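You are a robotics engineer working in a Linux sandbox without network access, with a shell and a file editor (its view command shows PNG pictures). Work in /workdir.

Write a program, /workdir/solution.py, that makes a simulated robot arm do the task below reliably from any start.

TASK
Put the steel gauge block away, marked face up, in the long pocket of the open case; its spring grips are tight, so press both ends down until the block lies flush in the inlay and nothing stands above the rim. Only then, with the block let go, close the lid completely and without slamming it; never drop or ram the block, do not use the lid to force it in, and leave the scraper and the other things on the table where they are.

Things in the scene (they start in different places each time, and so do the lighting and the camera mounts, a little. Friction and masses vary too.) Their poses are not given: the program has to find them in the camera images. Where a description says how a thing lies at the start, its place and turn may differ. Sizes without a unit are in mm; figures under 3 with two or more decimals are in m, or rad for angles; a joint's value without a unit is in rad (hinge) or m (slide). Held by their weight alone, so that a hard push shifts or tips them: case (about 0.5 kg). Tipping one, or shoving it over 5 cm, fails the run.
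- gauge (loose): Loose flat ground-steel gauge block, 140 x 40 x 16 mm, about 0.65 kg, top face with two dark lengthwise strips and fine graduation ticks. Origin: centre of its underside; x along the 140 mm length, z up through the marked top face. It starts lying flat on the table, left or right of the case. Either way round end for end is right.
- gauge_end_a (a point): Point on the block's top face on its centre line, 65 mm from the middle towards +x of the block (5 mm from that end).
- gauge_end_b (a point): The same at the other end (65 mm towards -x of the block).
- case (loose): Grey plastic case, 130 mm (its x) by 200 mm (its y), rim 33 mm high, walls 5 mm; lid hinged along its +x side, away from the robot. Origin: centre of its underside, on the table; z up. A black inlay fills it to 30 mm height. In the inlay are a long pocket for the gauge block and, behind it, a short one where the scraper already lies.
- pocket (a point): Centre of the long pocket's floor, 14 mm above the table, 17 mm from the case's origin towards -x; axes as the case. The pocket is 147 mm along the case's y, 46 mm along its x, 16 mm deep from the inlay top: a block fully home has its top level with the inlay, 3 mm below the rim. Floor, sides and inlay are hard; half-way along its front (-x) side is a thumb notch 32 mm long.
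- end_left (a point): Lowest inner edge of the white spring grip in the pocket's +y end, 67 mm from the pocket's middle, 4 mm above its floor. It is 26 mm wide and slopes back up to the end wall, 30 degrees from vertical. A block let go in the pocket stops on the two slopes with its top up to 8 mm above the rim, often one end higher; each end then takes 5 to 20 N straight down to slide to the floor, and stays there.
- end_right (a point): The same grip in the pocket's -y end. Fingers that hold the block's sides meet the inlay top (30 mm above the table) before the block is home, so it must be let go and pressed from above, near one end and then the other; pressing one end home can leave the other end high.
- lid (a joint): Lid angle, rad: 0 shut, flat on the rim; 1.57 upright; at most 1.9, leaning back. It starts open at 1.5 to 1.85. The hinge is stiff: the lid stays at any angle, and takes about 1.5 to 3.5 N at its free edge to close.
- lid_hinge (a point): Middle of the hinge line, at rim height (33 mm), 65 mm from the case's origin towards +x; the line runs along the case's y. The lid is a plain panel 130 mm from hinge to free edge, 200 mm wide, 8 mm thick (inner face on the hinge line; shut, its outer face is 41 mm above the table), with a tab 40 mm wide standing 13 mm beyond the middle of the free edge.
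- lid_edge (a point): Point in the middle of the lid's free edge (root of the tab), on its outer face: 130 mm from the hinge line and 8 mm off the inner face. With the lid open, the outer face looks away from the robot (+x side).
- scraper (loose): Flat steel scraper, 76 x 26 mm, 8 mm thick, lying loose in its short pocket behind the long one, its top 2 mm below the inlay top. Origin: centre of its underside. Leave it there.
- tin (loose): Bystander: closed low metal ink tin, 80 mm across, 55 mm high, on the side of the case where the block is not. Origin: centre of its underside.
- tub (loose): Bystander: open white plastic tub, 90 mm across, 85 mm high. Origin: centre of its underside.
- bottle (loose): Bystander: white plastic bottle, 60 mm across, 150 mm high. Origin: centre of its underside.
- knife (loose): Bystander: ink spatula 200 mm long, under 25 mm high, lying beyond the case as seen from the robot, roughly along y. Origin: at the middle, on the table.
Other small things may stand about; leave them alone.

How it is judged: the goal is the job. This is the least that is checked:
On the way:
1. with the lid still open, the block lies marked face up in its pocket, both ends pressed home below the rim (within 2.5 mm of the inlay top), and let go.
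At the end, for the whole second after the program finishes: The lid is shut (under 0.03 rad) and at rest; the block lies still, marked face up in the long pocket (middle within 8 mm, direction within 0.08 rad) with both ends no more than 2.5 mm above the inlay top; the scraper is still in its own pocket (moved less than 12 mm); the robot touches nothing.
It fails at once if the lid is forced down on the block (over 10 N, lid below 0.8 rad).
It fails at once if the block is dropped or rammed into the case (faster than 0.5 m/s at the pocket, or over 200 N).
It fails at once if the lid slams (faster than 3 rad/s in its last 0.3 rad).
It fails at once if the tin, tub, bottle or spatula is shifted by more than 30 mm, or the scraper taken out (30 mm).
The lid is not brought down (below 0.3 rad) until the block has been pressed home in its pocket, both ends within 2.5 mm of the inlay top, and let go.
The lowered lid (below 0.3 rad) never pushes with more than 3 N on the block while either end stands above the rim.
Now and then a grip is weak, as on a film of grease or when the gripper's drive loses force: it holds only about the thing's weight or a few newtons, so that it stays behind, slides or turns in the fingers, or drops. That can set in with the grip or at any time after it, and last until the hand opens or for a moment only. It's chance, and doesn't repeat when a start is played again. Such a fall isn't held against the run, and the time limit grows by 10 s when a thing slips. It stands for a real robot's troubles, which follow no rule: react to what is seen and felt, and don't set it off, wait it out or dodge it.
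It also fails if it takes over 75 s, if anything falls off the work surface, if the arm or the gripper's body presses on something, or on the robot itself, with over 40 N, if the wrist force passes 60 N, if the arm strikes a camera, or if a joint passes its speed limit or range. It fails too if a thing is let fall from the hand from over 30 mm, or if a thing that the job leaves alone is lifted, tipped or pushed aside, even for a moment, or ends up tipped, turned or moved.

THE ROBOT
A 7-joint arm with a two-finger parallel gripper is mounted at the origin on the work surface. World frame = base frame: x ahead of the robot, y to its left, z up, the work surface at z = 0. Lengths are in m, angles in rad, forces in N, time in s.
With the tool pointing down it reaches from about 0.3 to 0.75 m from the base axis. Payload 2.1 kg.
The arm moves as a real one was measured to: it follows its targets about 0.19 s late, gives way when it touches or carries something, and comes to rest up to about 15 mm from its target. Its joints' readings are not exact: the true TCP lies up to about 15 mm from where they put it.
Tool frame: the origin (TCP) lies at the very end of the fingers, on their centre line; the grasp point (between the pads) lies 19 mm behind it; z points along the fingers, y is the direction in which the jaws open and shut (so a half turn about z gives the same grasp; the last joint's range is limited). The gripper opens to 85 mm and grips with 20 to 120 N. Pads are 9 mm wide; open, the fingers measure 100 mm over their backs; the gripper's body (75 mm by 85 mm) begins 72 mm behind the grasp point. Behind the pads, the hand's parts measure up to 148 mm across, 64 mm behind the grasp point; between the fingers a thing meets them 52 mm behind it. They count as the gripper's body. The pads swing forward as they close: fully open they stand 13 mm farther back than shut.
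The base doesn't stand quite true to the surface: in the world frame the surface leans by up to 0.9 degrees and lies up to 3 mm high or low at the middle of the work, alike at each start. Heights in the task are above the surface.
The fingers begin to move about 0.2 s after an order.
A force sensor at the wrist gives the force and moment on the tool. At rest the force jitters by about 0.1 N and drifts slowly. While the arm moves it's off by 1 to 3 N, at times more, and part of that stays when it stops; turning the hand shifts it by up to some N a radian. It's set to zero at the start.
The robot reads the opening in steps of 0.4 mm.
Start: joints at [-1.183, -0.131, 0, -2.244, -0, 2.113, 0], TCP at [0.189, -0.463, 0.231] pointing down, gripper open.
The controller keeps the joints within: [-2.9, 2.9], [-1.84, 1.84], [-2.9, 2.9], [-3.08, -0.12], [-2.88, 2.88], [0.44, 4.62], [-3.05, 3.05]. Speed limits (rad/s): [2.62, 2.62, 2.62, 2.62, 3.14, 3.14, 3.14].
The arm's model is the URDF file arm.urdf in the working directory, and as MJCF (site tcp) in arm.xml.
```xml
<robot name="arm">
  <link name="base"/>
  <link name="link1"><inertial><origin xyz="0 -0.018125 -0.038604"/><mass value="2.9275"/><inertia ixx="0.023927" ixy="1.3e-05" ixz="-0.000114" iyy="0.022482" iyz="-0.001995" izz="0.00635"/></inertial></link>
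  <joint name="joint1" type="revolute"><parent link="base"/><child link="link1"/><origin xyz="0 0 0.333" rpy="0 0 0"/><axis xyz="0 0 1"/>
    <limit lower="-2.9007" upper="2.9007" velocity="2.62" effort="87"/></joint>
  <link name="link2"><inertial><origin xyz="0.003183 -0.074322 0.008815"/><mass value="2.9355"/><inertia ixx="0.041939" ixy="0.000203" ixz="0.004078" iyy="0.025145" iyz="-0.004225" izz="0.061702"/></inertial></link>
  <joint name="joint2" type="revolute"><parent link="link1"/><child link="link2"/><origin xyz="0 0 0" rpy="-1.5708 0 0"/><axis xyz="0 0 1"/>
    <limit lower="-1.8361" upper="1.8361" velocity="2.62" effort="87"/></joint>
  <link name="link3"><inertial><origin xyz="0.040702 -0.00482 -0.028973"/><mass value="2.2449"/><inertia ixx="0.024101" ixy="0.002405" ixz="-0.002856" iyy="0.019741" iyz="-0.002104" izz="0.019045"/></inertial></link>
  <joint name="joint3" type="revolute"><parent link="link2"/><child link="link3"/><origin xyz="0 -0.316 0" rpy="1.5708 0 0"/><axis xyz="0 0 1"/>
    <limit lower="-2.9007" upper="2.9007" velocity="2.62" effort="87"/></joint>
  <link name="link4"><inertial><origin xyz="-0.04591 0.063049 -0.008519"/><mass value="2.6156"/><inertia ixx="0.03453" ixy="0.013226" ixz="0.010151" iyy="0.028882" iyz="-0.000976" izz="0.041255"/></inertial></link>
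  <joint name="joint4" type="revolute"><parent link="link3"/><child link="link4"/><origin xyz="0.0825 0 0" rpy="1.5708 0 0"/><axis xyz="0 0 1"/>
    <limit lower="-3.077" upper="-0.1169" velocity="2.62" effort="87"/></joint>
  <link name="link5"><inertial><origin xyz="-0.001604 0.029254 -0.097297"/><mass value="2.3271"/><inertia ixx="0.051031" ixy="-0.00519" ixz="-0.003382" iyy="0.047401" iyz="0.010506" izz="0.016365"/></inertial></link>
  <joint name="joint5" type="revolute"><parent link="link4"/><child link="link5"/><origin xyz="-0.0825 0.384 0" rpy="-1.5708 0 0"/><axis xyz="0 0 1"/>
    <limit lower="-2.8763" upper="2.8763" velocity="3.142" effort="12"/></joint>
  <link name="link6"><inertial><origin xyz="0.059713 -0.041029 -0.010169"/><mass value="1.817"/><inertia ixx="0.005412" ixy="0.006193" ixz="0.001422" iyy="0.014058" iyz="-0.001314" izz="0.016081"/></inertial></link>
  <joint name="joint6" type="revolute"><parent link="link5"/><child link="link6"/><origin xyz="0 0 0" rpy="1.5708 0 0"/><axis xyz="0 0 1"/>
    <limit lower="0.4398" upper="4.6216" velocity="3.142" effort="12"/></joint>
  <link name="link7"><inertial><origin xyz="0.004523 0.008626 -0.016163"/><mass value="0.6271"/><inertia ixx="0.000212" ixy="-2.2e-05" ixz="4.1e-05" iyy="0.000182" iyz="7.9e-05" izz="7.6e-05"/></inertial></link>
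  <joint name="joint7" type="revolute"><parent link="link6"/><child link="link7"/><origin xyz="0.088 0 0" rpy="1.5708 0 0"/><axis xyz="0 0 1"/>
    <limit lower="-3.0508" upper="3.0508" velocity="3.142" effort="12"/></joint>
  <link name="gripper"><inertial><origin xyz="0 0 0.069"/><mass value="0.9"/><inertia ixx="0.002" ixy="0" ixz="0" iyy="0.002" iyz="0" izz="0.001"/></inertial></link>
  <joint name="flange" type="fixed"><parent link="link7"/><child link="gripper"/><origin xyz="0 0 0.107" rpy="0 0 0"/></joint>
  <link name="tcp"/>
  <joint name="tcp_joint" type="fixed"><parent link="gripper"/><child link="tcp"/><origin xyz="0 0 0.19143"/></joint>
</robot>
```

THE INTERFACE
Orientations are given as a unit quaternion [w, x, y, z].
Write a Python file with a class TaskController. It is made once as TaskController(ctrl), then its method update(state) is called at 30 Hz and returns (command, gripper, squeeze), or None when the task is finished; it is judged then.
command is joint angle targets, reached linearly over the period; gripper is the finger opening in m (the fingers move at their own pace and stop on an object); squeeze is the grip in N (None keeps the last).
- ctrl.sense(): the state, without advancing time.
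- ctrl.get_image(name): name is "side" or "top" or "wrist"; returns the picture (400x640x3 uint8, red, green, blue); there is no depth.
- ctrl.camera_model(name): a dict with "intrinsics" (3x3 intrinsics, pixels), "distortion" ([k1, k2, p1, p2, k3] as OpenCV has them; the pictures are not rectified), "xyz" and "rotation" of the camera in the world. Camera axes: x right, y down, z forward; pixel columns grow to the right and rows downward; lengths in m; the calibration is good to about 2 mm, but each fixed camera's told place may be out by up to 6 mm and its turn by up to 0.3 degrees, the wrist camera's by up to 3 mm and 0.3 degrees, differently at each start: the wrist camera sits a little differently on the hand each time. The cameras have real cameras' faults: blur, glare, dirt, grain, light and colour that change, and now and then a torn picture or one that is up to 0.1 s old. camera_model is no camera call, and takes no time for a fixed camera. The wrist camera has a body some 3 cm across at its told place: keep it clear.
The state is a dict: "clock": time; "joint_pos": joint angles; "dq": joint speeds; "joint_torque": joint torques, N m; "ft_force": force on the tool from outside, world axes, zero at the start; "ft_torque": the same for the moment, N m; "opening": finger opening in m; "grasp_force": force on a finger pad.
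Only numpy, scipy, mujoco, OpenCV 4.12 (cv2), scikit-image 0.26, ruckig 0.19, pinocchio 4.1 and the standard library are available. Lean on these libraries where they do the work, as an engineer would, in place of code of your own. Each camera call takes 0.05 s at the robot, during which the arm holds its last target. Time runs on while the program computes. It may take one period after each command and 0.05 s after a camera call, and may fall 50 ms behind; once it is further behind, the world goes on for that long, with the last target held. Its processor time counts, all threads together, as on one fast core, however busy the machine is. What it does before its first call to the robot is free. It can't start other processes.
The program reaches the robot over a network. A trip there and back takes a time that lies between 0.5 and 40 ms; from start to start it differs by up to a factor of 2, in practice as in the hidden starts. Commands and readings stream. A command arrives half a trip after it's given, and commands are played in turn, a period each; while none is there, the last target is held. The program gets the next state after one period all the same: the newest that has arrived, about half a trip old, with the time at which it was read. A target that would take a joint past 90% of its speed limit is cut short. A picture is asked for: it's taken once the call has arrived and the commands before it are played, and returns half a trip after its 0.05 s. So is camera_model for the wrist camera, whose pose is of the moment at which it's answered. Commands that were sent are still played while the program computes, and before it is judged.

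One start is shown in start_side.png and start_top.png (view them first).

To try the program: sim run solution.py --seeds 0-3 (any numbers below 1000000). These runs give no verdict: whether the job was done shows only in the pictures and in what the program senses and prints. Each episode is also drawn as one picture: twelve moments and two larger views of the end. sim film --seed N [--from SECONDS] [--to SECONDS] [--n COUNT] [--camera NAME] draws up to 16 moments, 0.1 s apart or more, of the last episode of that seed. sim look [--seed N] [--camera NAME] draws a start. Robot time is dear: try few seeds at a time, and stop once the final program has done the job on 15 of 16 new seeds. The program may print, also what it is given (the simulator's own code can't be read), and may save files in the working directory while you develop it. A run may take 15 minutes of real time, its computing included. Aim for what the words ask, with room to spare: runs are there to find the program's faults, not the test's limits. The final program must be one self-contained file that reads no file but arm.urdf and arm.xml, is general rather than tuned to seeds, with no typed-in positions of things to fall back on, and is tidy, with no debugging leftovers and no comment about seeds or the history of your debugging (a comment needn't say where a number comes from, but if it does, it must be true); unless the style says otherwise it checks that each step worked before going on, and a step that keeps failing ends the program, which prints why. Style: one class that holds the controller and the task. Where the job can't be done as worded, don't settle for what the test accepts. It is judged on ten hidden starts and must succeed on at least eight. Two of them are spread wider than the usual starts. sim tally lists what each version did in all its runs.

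View /workdir/start_side.png

View /workdir/start_top.png

```bash
cd /workdir; ls -la; cat arm.xml; sim --help; nproc; which python python3
```

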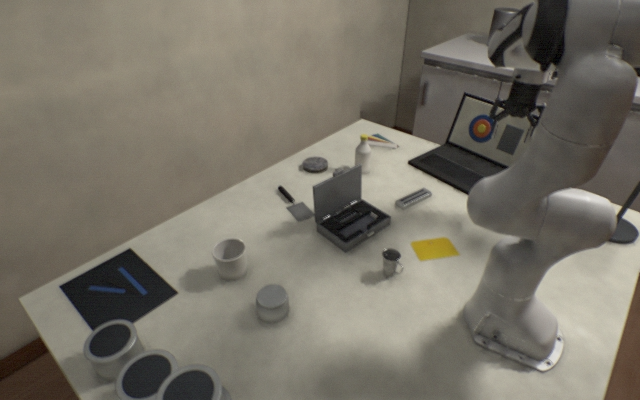

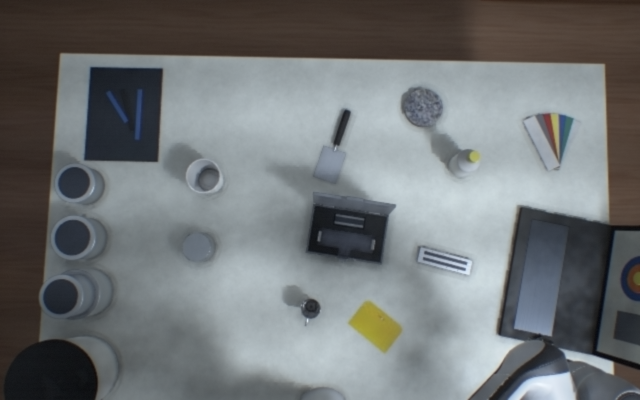

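```text
total 608
drwxr-xr-x  3 agent agent   4096 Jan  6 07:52 .
drwxr-xr-x 23 root  root    4096 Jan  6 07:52 ..
-rw-r--r--  1 agent agent   3549 Jan  1  1970 arm.urdf
-rw-r--r--  1 agent agent   2519 Jan  1  1970 arm.xml
drwxr-xr-x  2 agent agent   4096 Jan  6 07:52 pics
-rw-r--r--  1 agent agent 354878 Jan  1  1970 start_side.png
-rw-r--r--  1 agent agent 243928 Jan  1  1970 start_top.png
<mujoco model="arm">
  <compiler angle="radian" eulerseq="XYZ"/>
  <worldbody>
    <body name="link1" pos="0 0 0.333" euler="0 0 0">
      <joint name="joint1" axis="0 0 1" range="-2.9007 2.9007" armature="0.175"/>
      <inertial pos="0 -0.018125 -0.038604" mass="2.9275" fullinertia="0.023927 0.022482 0.00635 1.3e-05 -0.000114 -0.001995"/>
      <body name="link2" pos="0 0 0" euler="-1.5708 0 0">
        <joint name="joint2" axis="0 0 1" range="-1.8361 1.8361" armature="0.14"/>
        <inertial pos="0.003183 -0.074322 0.008815" mass="2.9355" fullinertia="0.041939 0.025145 0.061702 0.000203 0.004078 -0.004225"/>
        <body name="link3" pos="0 -0.316 0" euler="1.5708 0 0">
          <joint name="joint3" axis="0 0 1" range="-2.9007 2.9007" armature="0.111"/>
          <inertial pos="0.040702 -0.00482 -0.028973" mass="2.2449" fullinertia="0.024101 0.019741 0.019045 0.002405 -0.002856 -0.002104"/>
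          <body name="link4" pos="0.0825 0 0" euler="1.5708 0 0">
            <joint name="joint4" axis="0 0 1" range="-3.077 -0.1169" armature="0.136"/>
            <inertial pos="-0.04591 0.063049 -0.008519" mass="2.6156" fullinertia="0.03453 0.028882 0.041255 0.013226 0.010151 -0.000976"/>
            <body name="link5" pos="-0.0825 0.384 0" euler="-1.5708 0 0">
              <joint name="joint5" axis="0 0 1" range="-2.8763 2.8763" armature="0.0451"/>
              <inertial pos="-0.001604 0.029254 -0.097297" mass="2.3271" fullinertia="0.051031 0.047401 0.016365 -0.00519 -0.003382 0.010506"/>
              <body name="link6" pos="0 0 0" euler="1.5708 0 0">
                <joint name="joint6" axis="0 0 1" range="0.4398 4.6216" armature="0.0313"/>
                <inertial pos="0.059713 -0.041029 -0.010169" mass="1.817" fullinertia="0.005412 0.014058 0.016081 0.006193 0.001422 -0.001314"/>
                <body name="link7" pos="0.088 0 0" euler="1.5708 0 0">
                  <joint name="joint7" axis="0 0 1" range="-3.0508 3.0508" armature="0.0281"/>
                  <inertial pos="0.004523 0.008626 -0.016163" mass="0.6271" fullinertia="0.000212 0.000182 7.6e-05 -2.2e-05 4.1e-05 7.9e-05"/>
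                  <body name="gripper" pos="0 0 0.107" euler="0 0 0">
                    <inertial pos="0 0 0.069" mass="0.9" diaginertia="0.002 0.002 0.001"/>
                    <site name="tcp" pos="0 0 0.19143"/>
                  </body>
                </body>
              </body>
            </body>
          </body>
        </body>
      </body>
    </body>
  </worldbody>
</mujoco>usage: sim [-h] {run,look,film,tally} ...

positional arguments:
  {run,look,film,tally}

options:
  -h, --help            show this help message and exit
4
/bin/python
/bin/python3
```

```bash
cd /workdir; for c in run look film tally; do sim $c --help; done; ls pics; python -V; python -c "import matplotlib, PIL"
```

```bash
cd /workdir; sim look --seed 1 --camera wrist; for s in 1 2 3 4 5 6 7 8; do sim look --seed $s --camera top; done; ls pics
```

```text
usage: sim run [-h] [--seeds SEEDS] [--film] program

positional arguments:
  program

options:
  -h, --help     show this help message and exit
  --seeds SEEDS
  --film
usage: sim look [-h] [--seed SEED] [--camera CAMERA]

options:
  -h, --help       show this help message and exit
  --seed SEED
  --camera CAMERA
usage: sim film [-h] [--seed SEED] [--from START] [--to STOP] [--n N]
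                [--camera CAMERA]

options:
  -h, --help       show this help message and exit
  --seed SEED
  --from START
  --to STOP
  --n N
  --camera CAMERA
usage: sim tally [-h] [program]

positional arguments:
  program

options:
  -h, --help  show this help message and exit
Python 3.13.15
Traceback (most recent call last):
  File "<string>", line 1, in <module>
    import matplotlib, PIL
ModuleNotFoundError: No module named 'matplotlib'
```

```text
picture: /workdir/pics/look_1.png
picture: /workdir/pics/look_2.png
picture: /workdir/pics/look_3.png
picture: /workdir/pics/look_4.png
picture: /workdir/pics/look_5.png
picture: /workdir/pics/look_6.png
picture: /workdir/pics/look_7.png
picture: /workdir/pics/look_8.png
picture: /workdir/pics/look_9.png
look_1.png
look_2.png
look_3.png
look_4.png
look_5.png
look_6.png
look_7.png
look_8.png
look_9.png
```

```bash
cd /workdir; python -c "
import cv2,numpy as np
im=[cv2.imread(f'pics/look_{i}.png') for i in range(1,10)]
print([i.shape for i in im])
cv2.imwrite('m.png',np.vstack([np.hstack(im[i:i+3]) for i in (0,3,6)]))"
```

View /workdir/m.png

```text
[(400, 640, 3), (400, 640, 3), (400, 640, 3), (400, 640, 3), (400, 640, 3), (400, 640, 3), (400, 640, 3), (400, 640, 3), (400, 640, 3)]
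```

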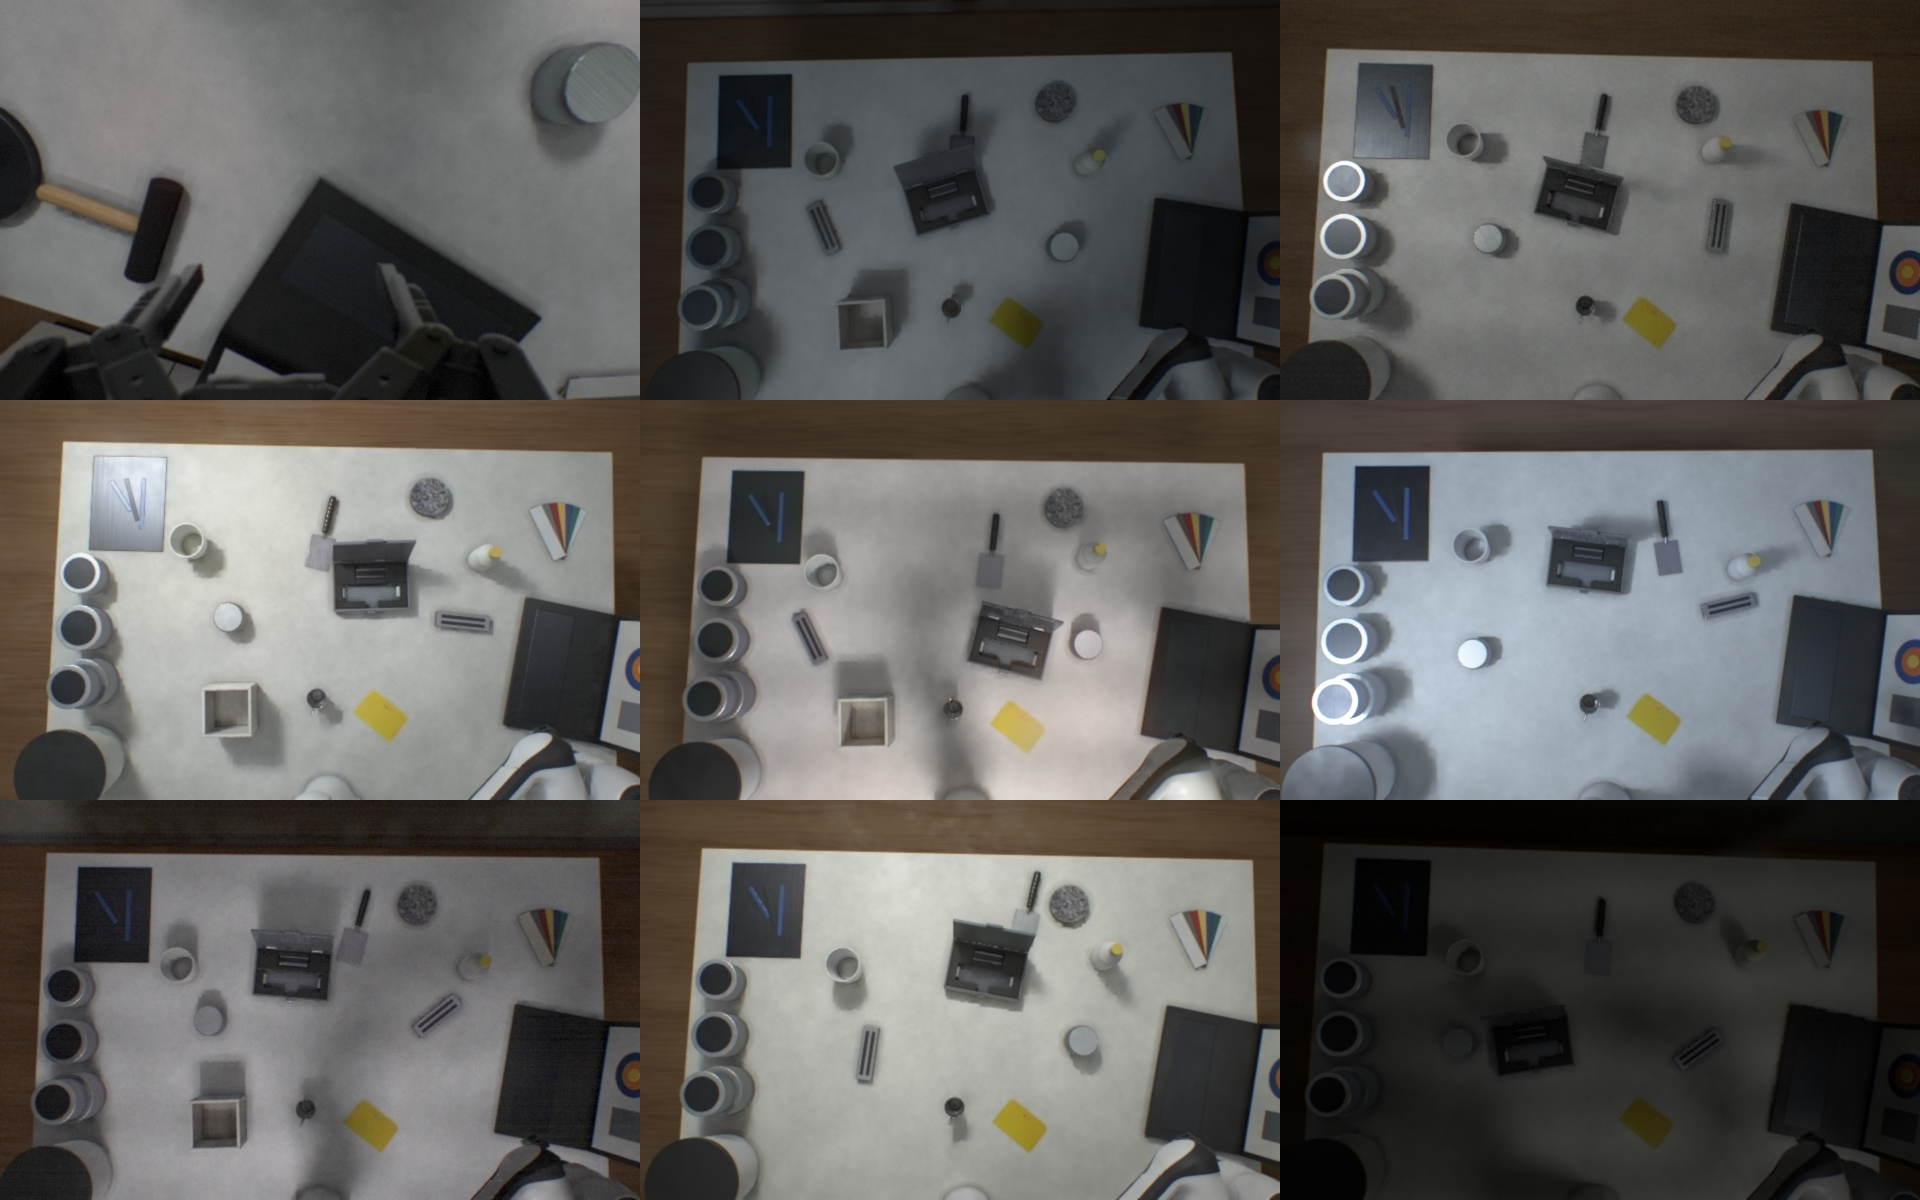

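```bash
cd /workdir; mkdir -p data; cat > probe0.py <<'E'
import numpy as np, pickle, os, time
class TaskController:
    def __init__(s, ctrl):
        s.c=ctrl
    def update(s, st):
        d={'st':st}
        for n in ('top','side','wrist'):
            d[n]=dict(model=s.c.camera_model(n), imgs=[s.c.get_image(n) for _ in range(3 if n=='top' else 1)])
        k=len([f for f in os.listdir('data') if f.startswith('p0')])
        pickle.dump(d,open(f'data/p0_{k}_{os.getpid()}.pkl','wb'))
        np.set_printoptions(precision=4,suppress=True)
        print(st); 
        for n in ('top','side','wrist'): print(n,d[n]['model'])
        print(s.c.sense()['clock'])
        return None
E
time sim run probe0.py --seeds 1-2; ls data pics
```

```text
seed 1: ran (1.58 s)
  peaks (forces smoothed over 0.04 s; joint_speed as a share of its limit): {'wrist_N': 0.06, 'joint_speed': 0.0}
  printed:
    {'clock': 0.0, 'joint_pos': array([-1.183 , -0.1322,  0.0011, -2.243 ,  0.    ,  2.1127, -0.    ]), 'dq': array([-0.0013,  0.0005,  0.0016,  0.0014,  0.0011,  0.0008, -0.0003]), 'joint_torque': array([ -0.107 , -25.6862,  -0.2908,  23.0122,   0.7042,   2.3208,
            -0.042 ]), 'ft_force': array([0., 0., 0.]), 'ft_torque': array([ 0.0031, -0.0071,  0.0021]), 'grasp_force': 0.0, 'opening': 0.08541}
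    top {'intrinsics': array([[537.22,   0.  , 319.5 ],
           [  0.  , 537.22, 199.5 ],
           [  0.  ,   0.  ,   1.  ]]), 'distortion': array([0., 0., 0., 0., 0.]), 'xyz': array([0.4178, 0.0019, 1.4276]), 'rotation': array([ 0.0371, -0.699 ,  0.7137, -0.028 ])}
    side {'intrinsics': array([[386.4222,   0.    , 321.1   ],
           [  0.    , 386.5611, 199.5778],
           [  0.    ,   0.    ,   1.    ]]), 'distortion': array([ 0.0087, -0.0566, -0.0003,  0.0001,  0.0376]), 'xyz': array([-0.0873,  0.7051,  0.8058]), 'rotation': array([ 0.1676, -0.3116,  0.8372, -0.417 ])}
    wrist {'intrinsics': array([[360.3333,   0.    , 320.3333],
           [  0.    , 360.1667, 199.8333],
           [  0.    ,   0.    ,   1.    ]]), 'distortion': array([-0.028 ,  0.0185,  0.    ,  0.    ,  0.    ]), 'xyz': array([ 0.1709, -0.3793,  0.4022]), 'rotation': array([0.1479, 0.9701, 0.1903, 0.0295])}
    0.2833
seed 2: ran (1.58 s)
  peaks (forces smoothed over 0.04 s; joint_speed as a share of its limit): {'wrist_N': 0.06, 'joint_speed': 0.0}
  printed:
    {'clock': 0.0, 'joint_pos': array([-1.183 , -0.1322,  0.0011, -2.2429, -0.    ,  2.1128,  0.    ]), 'dq': array([ 0.0007,  0.0011,  0.0009, -0.0008,  0.0009,  0.0001, -0.0007]), 'joint_torque': array([ -0.1084, -25.6948,  -0.3048,  23.001 ,   0.6984,   2.3178,
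            -0.0519]), 'ft_force': array([0., 0., 0.]), 'ft_torque': array([ 0.0008,  0.0041, -0.0022]), 'grasp_force': 0.0, 'opening': 0.08541}
    top {'intrinsics': array([[537.22,   0.  , 319.5 ],
           [  0.  , 537.22, 199.5 ],
           [  0.  ,   0.  ,   1.  ]]), 'distortion': array([0., 0., 0., 0., 0.]), 'xyz': array([0.4292, 0.0188, 1.433 ]), 'rotation': array([-0.0272,  0.7118, -0.701 ,  0.0354])}
    side {'intrinsics': array([[386.4222,   0.    , 321.1   ],
           [  0.    , 386.5611, 199.5778],
           [  0.    ,   0.    ,   1.    ]]), 'distortion': array([ 0.0087, -0.0566, -0.0003,  0.0001,  0.0376]), 'xyz': array([-0.0909,  0.7088,  0.8276]), 'rotation': array([ 0.1631, -0.3237,  0.8325, -0.419 ])}
    wrist {'intrinsics': array([[360.3333,   0.    , 320.3333],
           [  0.    , 360.1667, 199.8333],
           [  0.    ,   0.    ,   1.    ]]), 'distortion': array([-0.028 ,  0.0185,  0.    ,  0.    ,  0.    ]), 'xyz': array([ 0.1709, -0.3793,  0.4022]), 'rotation': array([0.1479, 0.9701, 0.1903, 0.0295])}
    0.2833
2 run
data:
p0_0_1469.pkl
p0_1_1468.pkl

pics:
look_1.png
look_2.png
look_3.png
look_4.png
look_5.png
look_6.png
look_7.png
look_8.png
look_9.png

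real	0m3.661s
user	0m0.034s
sys	0m0.000s
```

```bash
cd /workdir; cat > a.py <<'E'
import pickle,glob,numpy as np,mujoco,cv2
from scipy.spatial.transform import Rotation as R
np.set_printoptions(precision=4,suppress=True)
m=mujoco.MjModel.from_xml_path('arm.xml');d=mujoco.MjData(m)
out=[]
for f in glob.glob('data/p0*'):
    D=pickle.load(open(f,'rb'))
    d.qpos[:]=D['st']['joint_pos'];mujoco.mj_kinematics(m,d)
    p=d.site_xpos[0];Rt=d.site_xmat[0].reshape(3,3);print(p,Rt)
    w=D['wrist']['model'];Rc=R.from_quat(w['rotation'],scalar_first=True).as_matrix()
    print(Rt.T@(w['xyz']-p),Rt.T@Rc)
    out.append(np.hstack([cv2.resize(D['top']['imgs'][0][120:280,140:480],None,fx=3,fy=3,interpolation=cv2.INTER_CUBIC),cv2.resize(D['wrist']['imgs'][0],(768,480))]))
cv2.imwrite('m.png',np.vstack(out)[...,::-1])
E
python a.py
```

View /workdir/m.png

```text
[ 0.1897 -0.4631  0.2322] [[ 0.3791 -0.9253  0.0006]
 [-0.9253 -0.3791 -0.0019]
 [ 0.002   0.0001 -1.    ]]
[-0.0843 -0.0143 -0.1701] [[ 0.0013  0.9551  0.2962]
 [-1.      0.0016 -0.0005]
 [-0.001  -0.2962  0.9551]]
[ 0.1898 -0.4631  0.2322] [[ 0.3792 -0.9253  0.0006]
 [-0.9253 -0.3792 -0.002 ]
 [ 0.0021  0.0001 -1.    ]]
[-0.0843 -0.0143 -0.1701] [[ 0.0014  0.9551  0.2962]
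 [-1.      0.0016 -0.0006]
 [-0.001  -0.2962  0.9551]]
```

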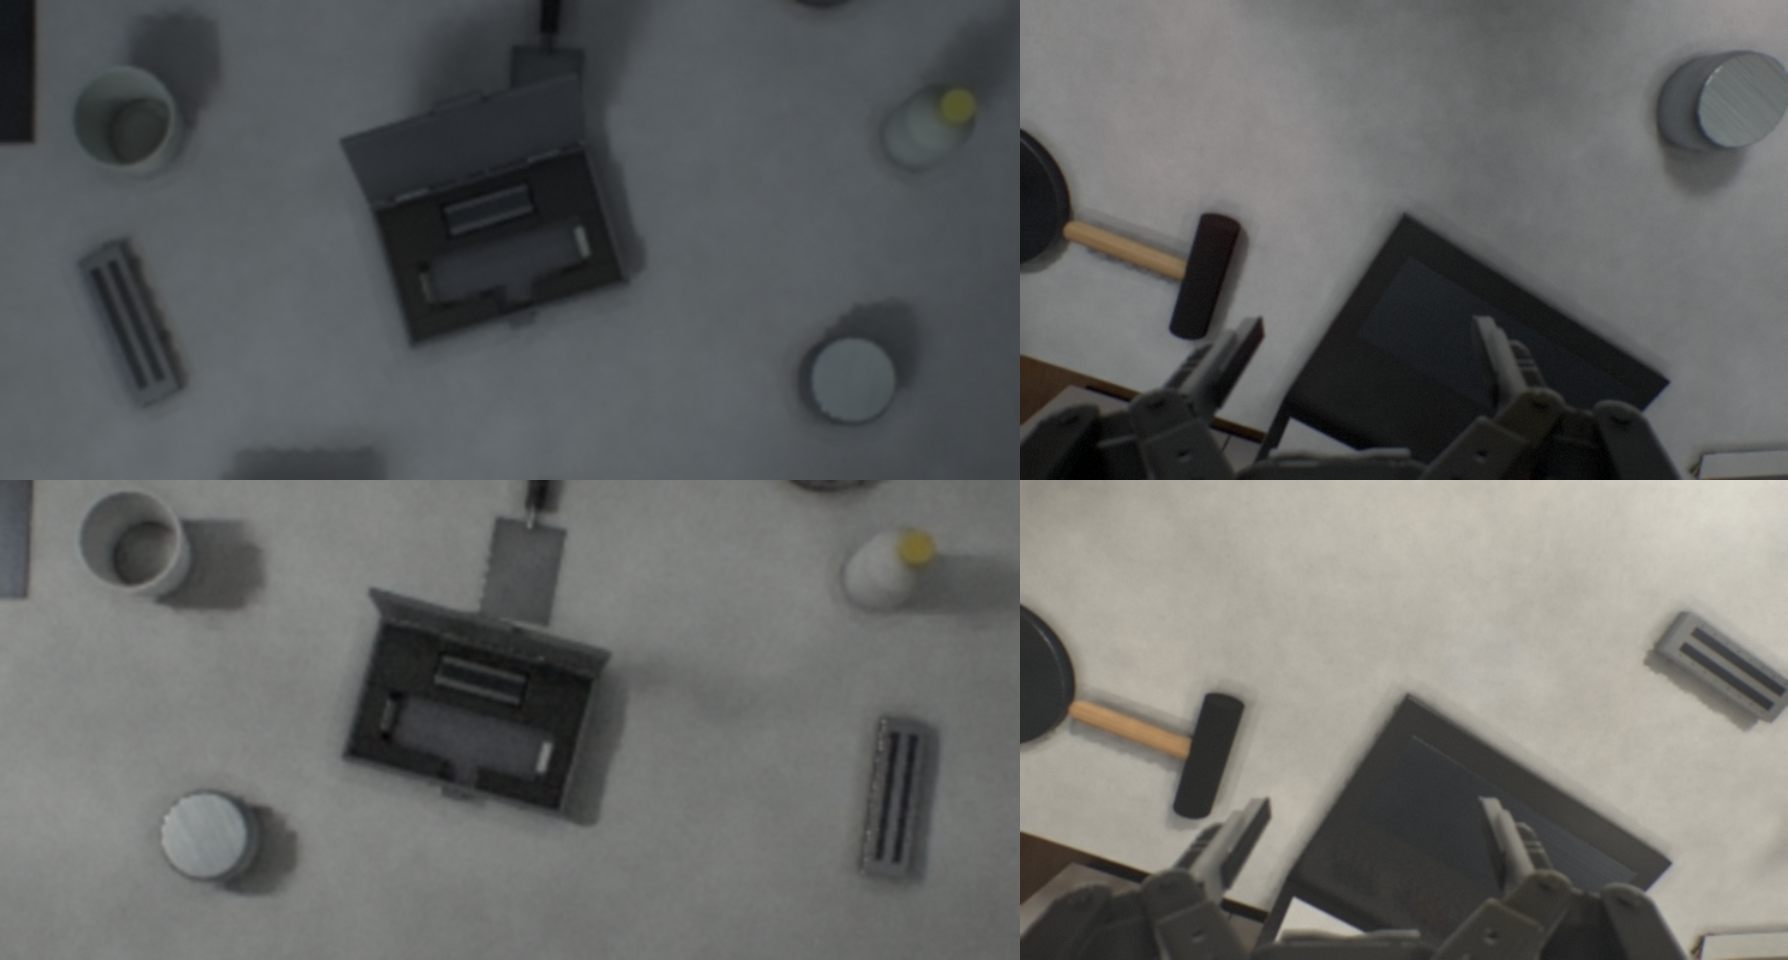

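```bash
cd /workdir; for s in $(seq 9 48); do sim look --seed $s --camera top >/dev/null; done; ls pics | wc -l
cat > det0.py <<'E'
import pickle,glob,numpy as np,cv2,time
from scipy.spatial.transform import Rotation as R
np.set_printoptions(precision=3,suppress=True)
D=pickle.load(open(sorted(glob.glob('data/p0*'))[0],'rb'));M=D['top']['model']
K=M['intrinsics'];Rc=R.from_quat(M['rotation'],scalar_first=True).as_matrix();c=M['xyz']
def ortho(img,z,x0,x1,y0,y1,s):
    X,Y=np.meshgrid(np.arange(x0,x1,s),np.arange(y0,y1,s))
    P=(np.dstack([X,Y,np.full_like(X,z)])-c)@Rc
    u=(P[...,:2]/P[...,2:])*[K[0,0],K[1,1]]+K[:2,2]
    return cv2.remap(img,u.astype(np.float32),None,cv2.INTER_LINEAR,borderMode=cv2.BORDER_REPLICATE)
def tmpl(rects,yaw,s,half):
    n=int(half/s);g=(np.arange(-n*3-1,n*3+2))*s/3
    X,Y=np.meshgrid(g,g);u=np.cos(yaw)*X+np.sin(yaw)*Y;v=-np.sin(yaw)*X+np.cos(yaw)*Y
    T=np.zeros_like(X);m=np.zeros_like(X)
    for (a,b,cc,d,val) in rects:
        k=(u>=a)&(u<=b)&(v>=cc)&(v<=d);T[k]=val;m[k]=1
    f=lambda A:cv2.resize(A.astype(np.float32),(2*n+1,)*2,interpolation=cv2.INTER_AREA)
    T=f(T);m=f(m);k=m>0.99
    T=np.where(k,T-T[k].mean(),0);return (T/np.linalg.norm(T)).astype(np.float32),k.astype(np.float32)
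def search(I,rects,yaws,s,half):
    best=[]
    for y in yaws:
        T,k=tmpl(rects,y,s,half);n=k.sum()
        a=cv2.filter2D(I,-1,T);m=cv2.filter2D(I,-1,k);q=cv2.filter2D(I*I,-1,k)
        sc=a/np.sqrt(np.maximum(q-m*m/n,0)+n*0.05**2)
        _,v,_,l=cv2.minMaxLoc(sc);best.append((v,l[0],l[1],y))
    return max(best)
CASE=[(-.08,.06,-.115,.115,1.),(-.065,.06,-.1,.1,.4),(-.06,.06,-.095,.095,0),(-.04,.006,-.0735,.0735,.4),(-.056,-.04,-.016,.016,.4),(.02,.046,-.038,.038,.35)]
BLK=[(-.07,.07,-.02,.02,1),(-.056,.056,.004,.011,0),(-.056,.056,-.011,-.004,0)]
outs=[]
for i in range(2,50):
    im=cv2.imread(f'pics/look_{i}.png');g=np.log(im.astype(np.float32).mean(2)+4);g-=g.mean()
    s=.004;b=search(ortho(g,.03,.25,.85,-.45,.45,s),CASE,np.arange(-.7,.71,.07),s,.145)
    cs=(b[0],.25+b[1]*s,-.45+b[2]*s,b[3])
    s=.0025;b=search(ortho(g,.016,.2,.85,-.55,.55,s),BLK,np.arange(0,np.pi,np.pi/40),s,.075)
    bl=(b[0],.2+b[1]*s,-.55+b[2]*s,b[3])
    print(i,np.array(cs),np.array(bl))
    o=ortho(im,.02,.2,.85,-.55,.55,.0035);o=np.clip(o*(140/np.median(o)),0,255).astype(np.uint8)
    for p,(w,h) in((cs,(.13,.2)),(bl,(.15,.05))):
        cv2.polylines(o,[cv2.boxPoints((((p[1]-.2)/.0035,(p[2]+.55)/.0035),(w/.0035,h/.0035),np.degrees(p[3]))).round().astype(int)],1,(0,0,255))
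    outs.append(o.transpose(1,0,2)[::-1,::-1])
cv2.imwrite('m.png',np.vstack([np.hstack(outs[i:i+6]) for i in range(0,48,6)]))
E
python det0.py
```

View /workdir/m.png

```text
49
2 [0.889 0.55  0.038 0.28 ] [0.786 0.478 0.365 0.393]
3 [ 0.843  0.554  0.062 -0.28 ] [ 0.865  0.495 -0.312  2.985]
4 [ 0.721  0.594 -0.13   0.   ] [ 0.904  0.505 -0.378  1.492]
5 [ 0.848  0.434 -0.126 -0.21 ] [0.916 0.448 0.397 0.471]
6 [ 0.853  0.646  0.038 -0.14 ] [ 0.874  0.548 -0.343  1.806]
7 [ 0.892  0.622  0.078 -0.07 ] [ 0.848  0.518 -0.308  2.278]
8 [ 0.765  0.634 -0.066 -0.21 ] [0.796 0.415 0.242 2.985]
9 [0.846 0.434 0.178 0.14 ] [ 0.898  0.427 -0.258  2.199]
10 [ 0.853  0.538 -0.002  0.21 ] [ 0.838  0.55  -0.375  1.178]
11 [ 0.869  0.654  0.15  -0.28 ] [ 0.867  0.528 -0.253  2.827]
12 [ 0.838  0.486 -0.138 -0.28 ] [0.839 0.468 0.198 1.021]
13 [ 0.766  0.482 -0.022 -0.14 ] [0.897 0.552 0.208 2.592]
14 [ 0.847  0.482  0.054 -0.14 ] [0.78  0.48  0.372 0.157]
15 [ 0.786  0.586  0.05  -0.07 ] [ 0.897  0.532 -0.4    0.471]
16 [ 0.812  0.538  0.114 -0.28 ] [0.876 0.39  0.245 1.492]
17 [ 0.812  0.578 -0.15  -0.07 ] [0.827 0.518 0.377 2.67 ]
18 [ 0.895  0.574 -0.03  -0.07 ] [0.85  0.492 0.195 0.785]
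19 [ 0.879  0.474 -0.074 -0.28 ] [0.893 0.445 0.285 2.435]
20 [ 0.831  0.618  0.042 -0.28 ] [0.913 0.48  0.318 2.121]
21 [0.857 0.47  0.062 0.   ] [ 0.797  0.512 -0.268  1.728]
22 [ 0.784  0.57  -0.042 -0.07 ] [0.792 0.378 0.32  1.806]
23 [ 0.567  0.474 -0.018  0.07 ] [0.827 0.435 0.32  3.063]
24 [ 0.77   0.566 -0.074 -0.14 ] [ 0.847  0.568 -0.34   1.492]
25 [0.792 0.446 0.038 0.   ] [ 0.899  0.54  -0.435  1.257]
26 [ 0.753  0.59  -0.042  0.   ] [ 0.868  0.42  -0.285  0.785]
27 [ 0.891  0.582 -0.054  0.14 ] [0.886 0.568 0.318 1.1  ]
28 [ 0.895  0.57  -0.094 -0.14 ] [0.902 0.552 0.237 0.157]
29 [ 0.8    0.482  0.11  -0.28 ] [0.893 0.443 0.395 0.55 ]
30 [ 0.737  0.618  0.066 -0.14 ] [0.842 0.4   0.145 1.806]
31 [ 0.825  0.474 -0.098  0.07 ] [ 0.783  0.588 -0.285  1.414]
32 [ 0.888  0.582 -0.018  0.   ] [0.828 0.515 0.352 1.492]
33 [ 0.815  0.53  -0.046 -0.07 ] [ 0.74   0.54  -0.278  0.079]
34 [ 0.871  0.63  -0.01  -0.14 ] [0.834 0.515 0.338 1.885]
35 [ 0.746  0.482 -0.006  0.07 ] [ 0.856  0.427 -0.353  0.236]
36 [ 0.882  0.51  -0.102  0.28 ] [ 0.811  0.51  -0.42   1.649]
37 [ 0.888  0.514 -0.074 -0.07 ] [0.893 0.545 0.402 2.121]
38 [ 0.88   0.494 -0.166 -0.07 ] [ 0.772  0.458 -0.4    0.079]
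39 [ 0.733  0.63  -0.062  0.07 ] [0.885 0.383 0.287 2.435]
40 [ 0.709  0.63   0.05  -0.07 ] [ 0.731  0.443 -0.26   1.728]
41 [ 0.874  0.582 -0.002 -0.21 ] [ 0.86   0.417 -0.31   0.707]
42 [0.764 0.582 0.054 0.   ] [ 0.89   0.412 -0.26   1.021]
43 [ 0.822  0.538 -0.074 -0.21 ] [0.763 0.49  0.285 0.   ]
44 [ 0.848  0.622  0.03  -0.21 ] [0.782 0.555 0.352 2.827]
45 [0.718 0.43  0.066 0.28 ] [ 0.868  0.425 -0.175  1.021]
46 [ 0.833  0.558 -0.09   0.21 ] [0.862 0.57  0.262 0.314]
47 [0.893 0.622 0.01  0.14 ] [0.859 0.445 0.237 2.121]
48 [ 0.695  0.614 -0.046 -0.21 ] [0.89  0.453 0.302 2.592]
49 [ 0.745  0.47  -0.042  0.07 ] [ 0.807  0.557 -0.238  2.278]
```

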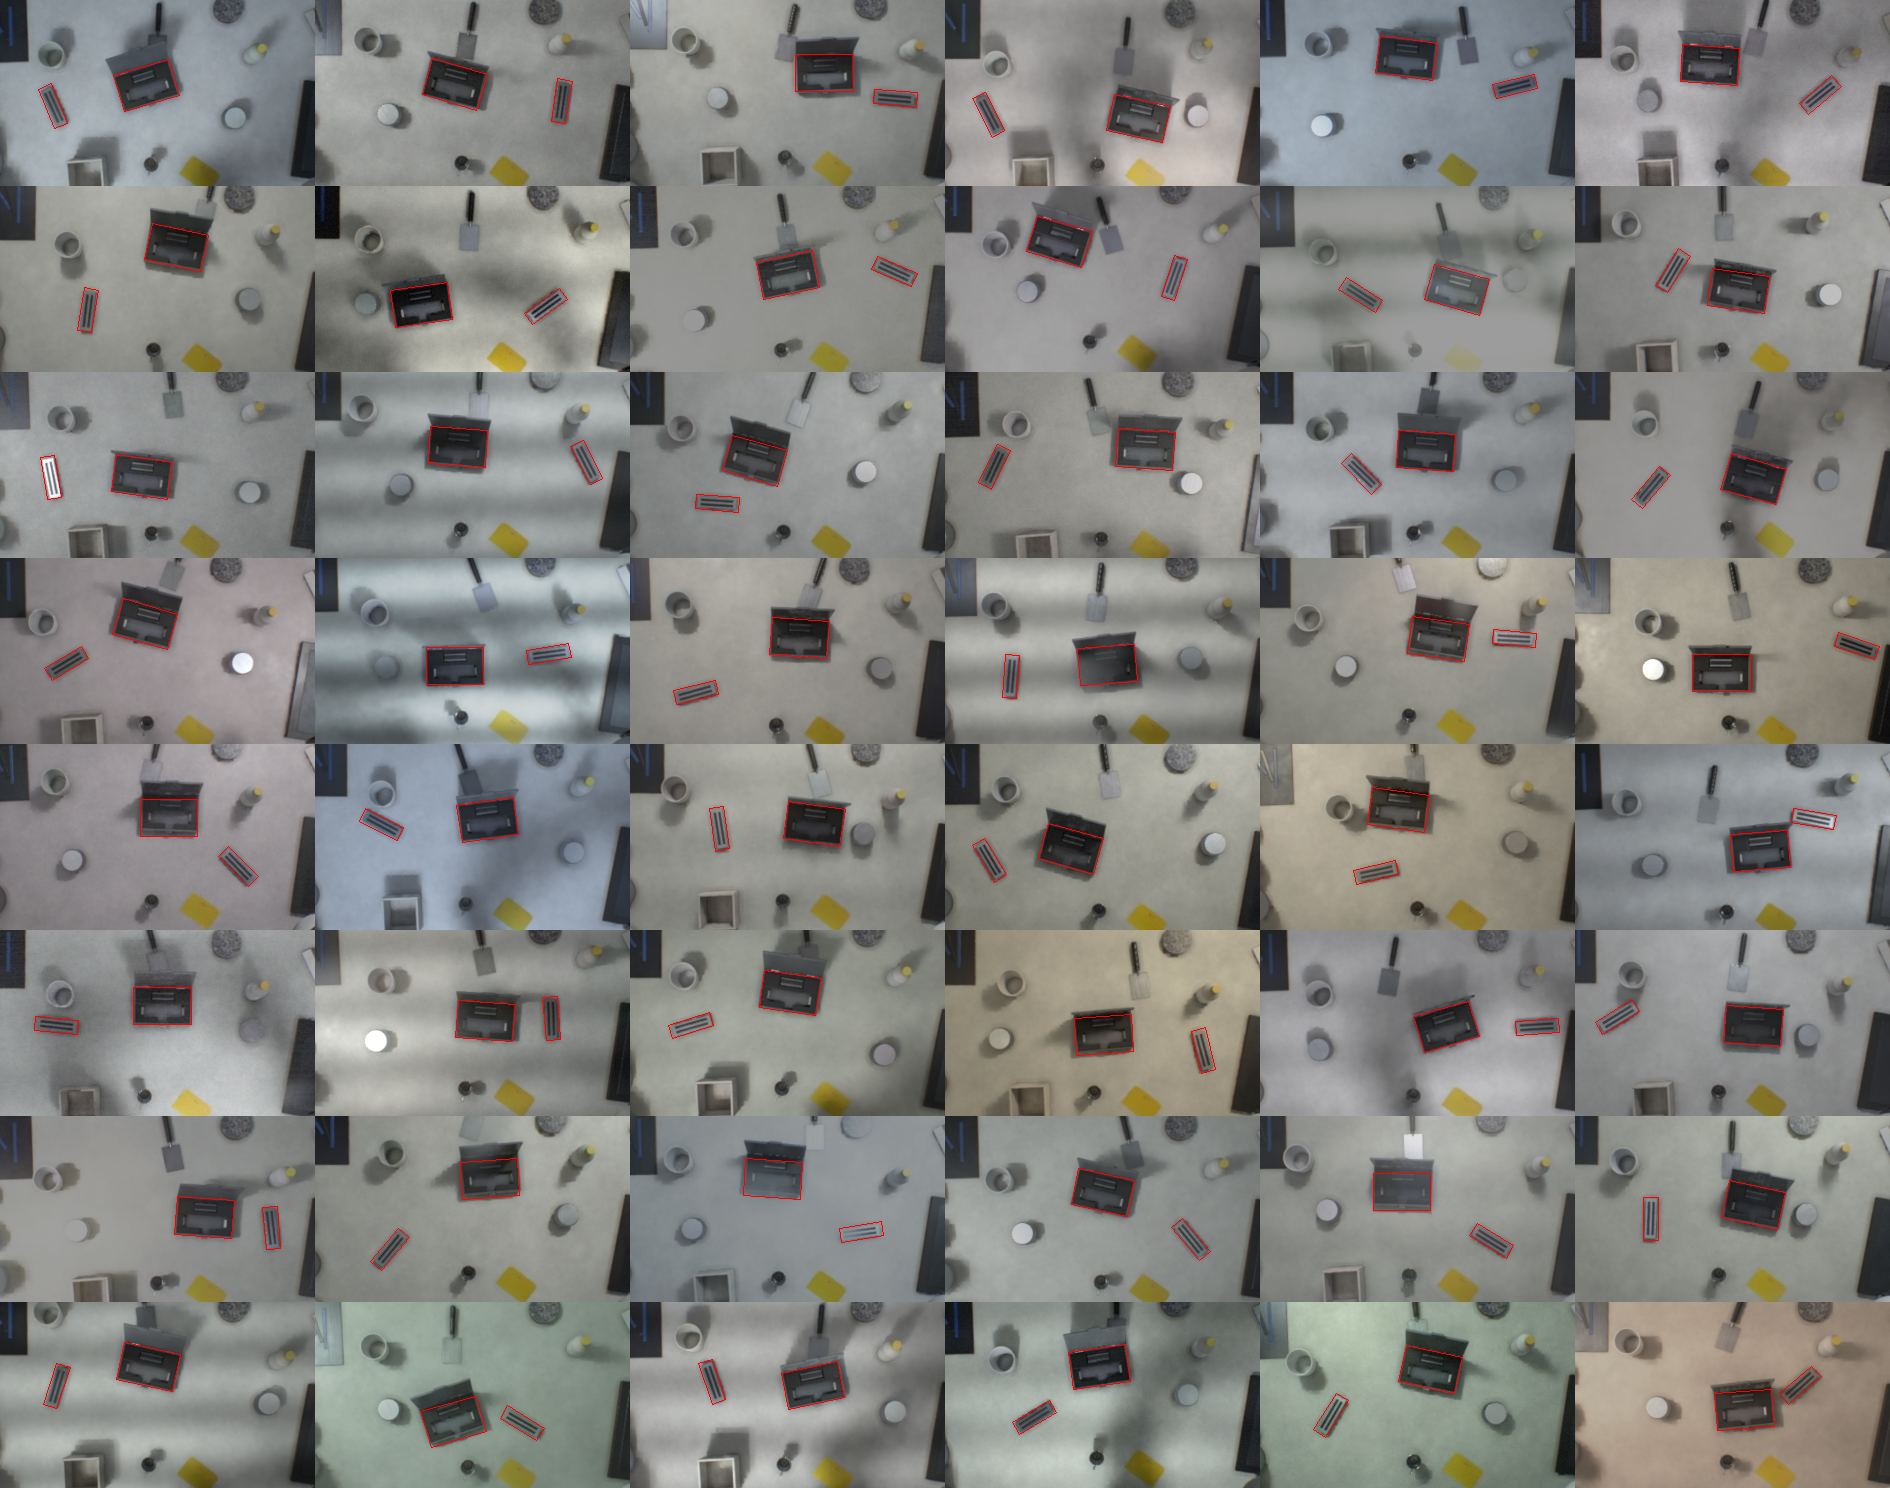

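```bash
cd /workdir; cat > probe1.py <<'E'
import numpy as np, pickle, os, cv2, mujoco
from scipy.spatial.transform import Rotation as R
CASE=[(-.08,.06,-.115,.115,1.),(-.065,.06,-.1,.1,.4),(-.06,.06,-.095,.095,0),(-.04,.006,-.0735,.0735,.4),(-.056,-.04,-.016,.016,.4),(.02,.046,-.038,.038,.35)]
BLK=[(-.07,.07,-.02,.02,1),(-.056,.056,.004,.011,0),(-.056,.056,-.011,-.004,0)]
def ortho(M,img,z,x0,x1,y0,y1,s):
    K=M['intrinsics'];Rc=R.from_quat(M['rotation'],scalar_first=True).as_matrix();c=M['xyz']
    X,Y=np.meshgrid(np.arange(x0,x1,s),np.arange(y0,y1,s))
    P=(np.dstack([X,Y,np.full_like(X,z)])-c)@Rc
    u=(P[...,:2]/P[...,2:])*[K[0,0],K[1,1]]+K[:2,2]
    return cv2.remap(img,u.astype(np.float32),None,cv2.INTER_LINEAR,borderMode=cv2.BORDER_REPLICATE)
def tmpl(rects,yaw,s,half):
    n=int(half/s);g=(np.arange(-n*3-1,n*3+2))*s/3
    X,Y=np.meshgrid(g,g);u=np.cos(yaw)*X+np.sin(yaw)*Y;v=-np.sin(yaw)*X+np.cos(yaw)*Y
    T=np.zeros_like(X);m=np.zeros_like(X)
    for (a,b,cc,d,val) in rects:
        k=(u>=a)&(u<=b)&(v>=cc)&(v<=d);T[k]=val;m[k]=1
    f=lambda A:cv2.resize(A.astype(np.float32),(2*n+1,)*2,interpolation=cv2.INTER_AREA)
    T=f(T);m=f(m);k=m>0.99
    T=np.where(k,T-T[k].mean(),0);return (T/np.linalg.norm(T)).astype(np.float32),k.astype(np.float32)
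def search(I,rects,yaws,s,half):
    best=[]
    for y in yaws:
        T,k=tmpl(rects,y,s,half);n=k.sum()
        a=cv2.filter2D(I,-1,T);m=cv2.filter2D(I,-1,k);q=cv2.filter2D(I*I,-1,k)
        sc=a/np.sqrt(np.maximum(q-m*m/n,0)+n*0.05**2)
        _,v,_,l=cv2.minMaxLoc(sc);best.append((v,l[0],l[1],y))
    return max(best)
def down(y):
    c,s=np.cos(y),np.sin(y);return np.array([[c,s,0],[s,-c,0],[0,0,-1.]])
class TaskController:
    def __init__(s, ctrl):
        s.c=ctrl;s.m=mujoco.MjModel.from_xml_path('arm.xml');s.d=mujoco.MjData(s.m);s.g=s.run();s.log=[];s.shots=[];s.open=.085;s.bias=np.zeros(7);s.tag=''
    def fk(s,q):
        s.d.qpos[:]=q;mujoco.mj_kinematics(s.m,s.d);return s.d.site_xpos[0].copy(),s.d.site_xmat[0].reshape(3,3).copy()
    def ik(s,p,Rt,q):
        q=q.copy();J=np.zeros((6,7))
        for _ in range(4):
            a,b=s.fk(q);mujoco.mj_comPos(s.m,s.d);mujoco.mj_jacSite(s.m,s.d,J[:3],J[3:],0)
            e=np.r_[p-a,R.from_matrix(Rt@b.T).as_rotvec()];k=[0,1,3,4,5,6];A=J[:,k]
            q[k]+=np.linalg.solve(A.T@A+1e-5*np.eye(6),A.T@e)
        return q
    def update(s, st):
        s.st=st
        try: next(s.g)
        except StopIteration:
            pickle.dump((s.log,s.shots),open(f'data/p1_{s.name}.pkl','wb'));return None
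        s.log.append(dict(st,ref=s.q.copy(),cmd=s.q+s.bias,tag=s.tag));return s.q+s.bias,s.open,60
    def move(s,p,y,T):
        p0,y0=s.p,s.y;n=int(T*30)
        for i in range(1,n+1):
            t=i/n;u=t**3*(10-15*t+6*t*t);s.p=p0+(np.array(p)-p0)*u;s.y=y0+(y-y0)*u;s.q=s.ik(s.p,down(s.y),s.q);yield
    def wait(s,T,k=0):
        for i in range(int(T*30)):
            s.bias+=k/30*(s.q-s.st['joint_pos']);yield
    def shot(s,tag,n='wrist'):
        s.shots.append(dict(tag=tag,img=s.c.get_image(n),model=s.c.camera_model(n),st=s.st))
    def run(s):
        s.q=s.st['joint_pos'].copy();s.p,Rt=s.fk(s.q);s.y=np.arctan2(Rt[1,0],Rt[0,0])
        s.shot('top','top');s.shot('side','side');M=s.shots[0]['model'];g=np.log(s.shots[0]['img'].astype(np.float32).mean(2)+4);g-=g.mean()
        k=.004;b=search(ortho(M,g,.03,.25,.85,-.45,.45,k),CASE,np.arange(-.7,.71,.035),k,.145);cs=np.array((.25+b[1]*k,-.45+b[2]*k,b[3]))
        k=.0025;b=search(ortho(M,g,.016,.2,.85,-.55,.55,k),BLK,np.arange(0,np.pi,np.pi/40),k,.075);bl=np.array((.2+b[1]*k,-.55+b[2]*k,b[3]))
        print(cs,bl);s.name='%d_%d'%(cs[0]*1000,cs[1]*1000);s.shots[0]['cs']=cs;s.shots[0]['bl']=bl
        pk=cs[:2]-.017*np.array([np.cos(cs[2]),np.sin(cs[2])]);y=cs[2]-np.pi/2
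        s.tag='go';yield from s.move([*pk,.24],y,2);yield from s.wait(.6);yield from s.wait(1,3);s.shot('case')
        for z in(.12,.065):
            s.tag='c%g'%z;yield from s.move([*pk,z],y,1);yield from s.wait(.3);yield from s.wait(.7,3);s.shot('case')
        s.open=0;yield from s.wait(1.2);s.shot('case');s.open=.085
        yield from s.move([*pk,.22],y,1)
        az=np.arctan2(bl[1],bl[0]);y=(bl[2]-az+np.pi/2)%np.pi-np.pi/2+az
        s.tag='gob';yield from s.move([*bl[:2],.22],y,2)
        for z in(.12,.05):
            s.tag='b%g'%z;yield from s.move([*bl[:2],z],y,1);yield from s.wait(.3);yield from s.wait(.7,3);s.shot('block')
        s.open=0;yield from s.wait(1.2);s.shot('block');s.tag='touch';f0=s.st['ft_force'].copy()
        while (s.st['ft_force']-f0)[2]<22 and s.p[2]>-.03:
            s.p[2]-=.015/30;s.q=s.ik(s.p,down(s.y),s.q);yield
        yield from s.wait(.6);s.shot('block');s.tag='up';yield from s.move([*bl[:2],.05],y,1);yield from s.wait(.5)
E
time sim run probe1.py --seeds 1-3; ls data pics | grep -v look
```

```text
seed 1: ran (26.26 s, 0.8 s of it while the program computed)
  peaks (forces smoothed over 0.04 s; joint_speed as a share of its limit): {'wrist_N': 23.02, 'joint_speed': 0.52}
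  printed:
    [0.546 0.054 0.28 ] [0.4825     0.3825     0.39269908]
seed 2: ran (26.59 s, 0.78 s of it while the program computed)
  peaks (forces smoothed over 0.04 s; joint_speed as a share of its limit): {'wrist_N': 23.56, 'joint_speed': 0.68}
  printed:
    [ 0.554  0.062 -0.245] [ 0.495      -0.3125      2.98451302]
seed 3: ran (26.82 s, 0.75 s of it while the program computed)
  peaks (forces smoothed over 0.04 s; joint_speed as a share of its limit): {'wrist_N': 23.37, 'joint_speed': 0.44}
  printed:
    [ 5.70000000e-01 -1.06000000e-01  6.66133815e-16] [ 0.4825     -0.3475      1.49225651]
seed 1 drawn, picture: /workdir/pics/film_5_1.png
seed 2 drawn, picture: /workdir/pics/film_5_2.png
seed 3 drawn, picture: /workdir/pics/film_5_3.png
3 run
data:
p0_0_1469.pkl
p0_1_1468.pkl
p1_546_53.pkl
p1_554_62.pkl
p1_570_-105.pkl

pics:
film_5_1.png
film_5_2.png
film_5_3.png

real	0m30.826s
user	0m0.030s
sys	0m0.004s
```

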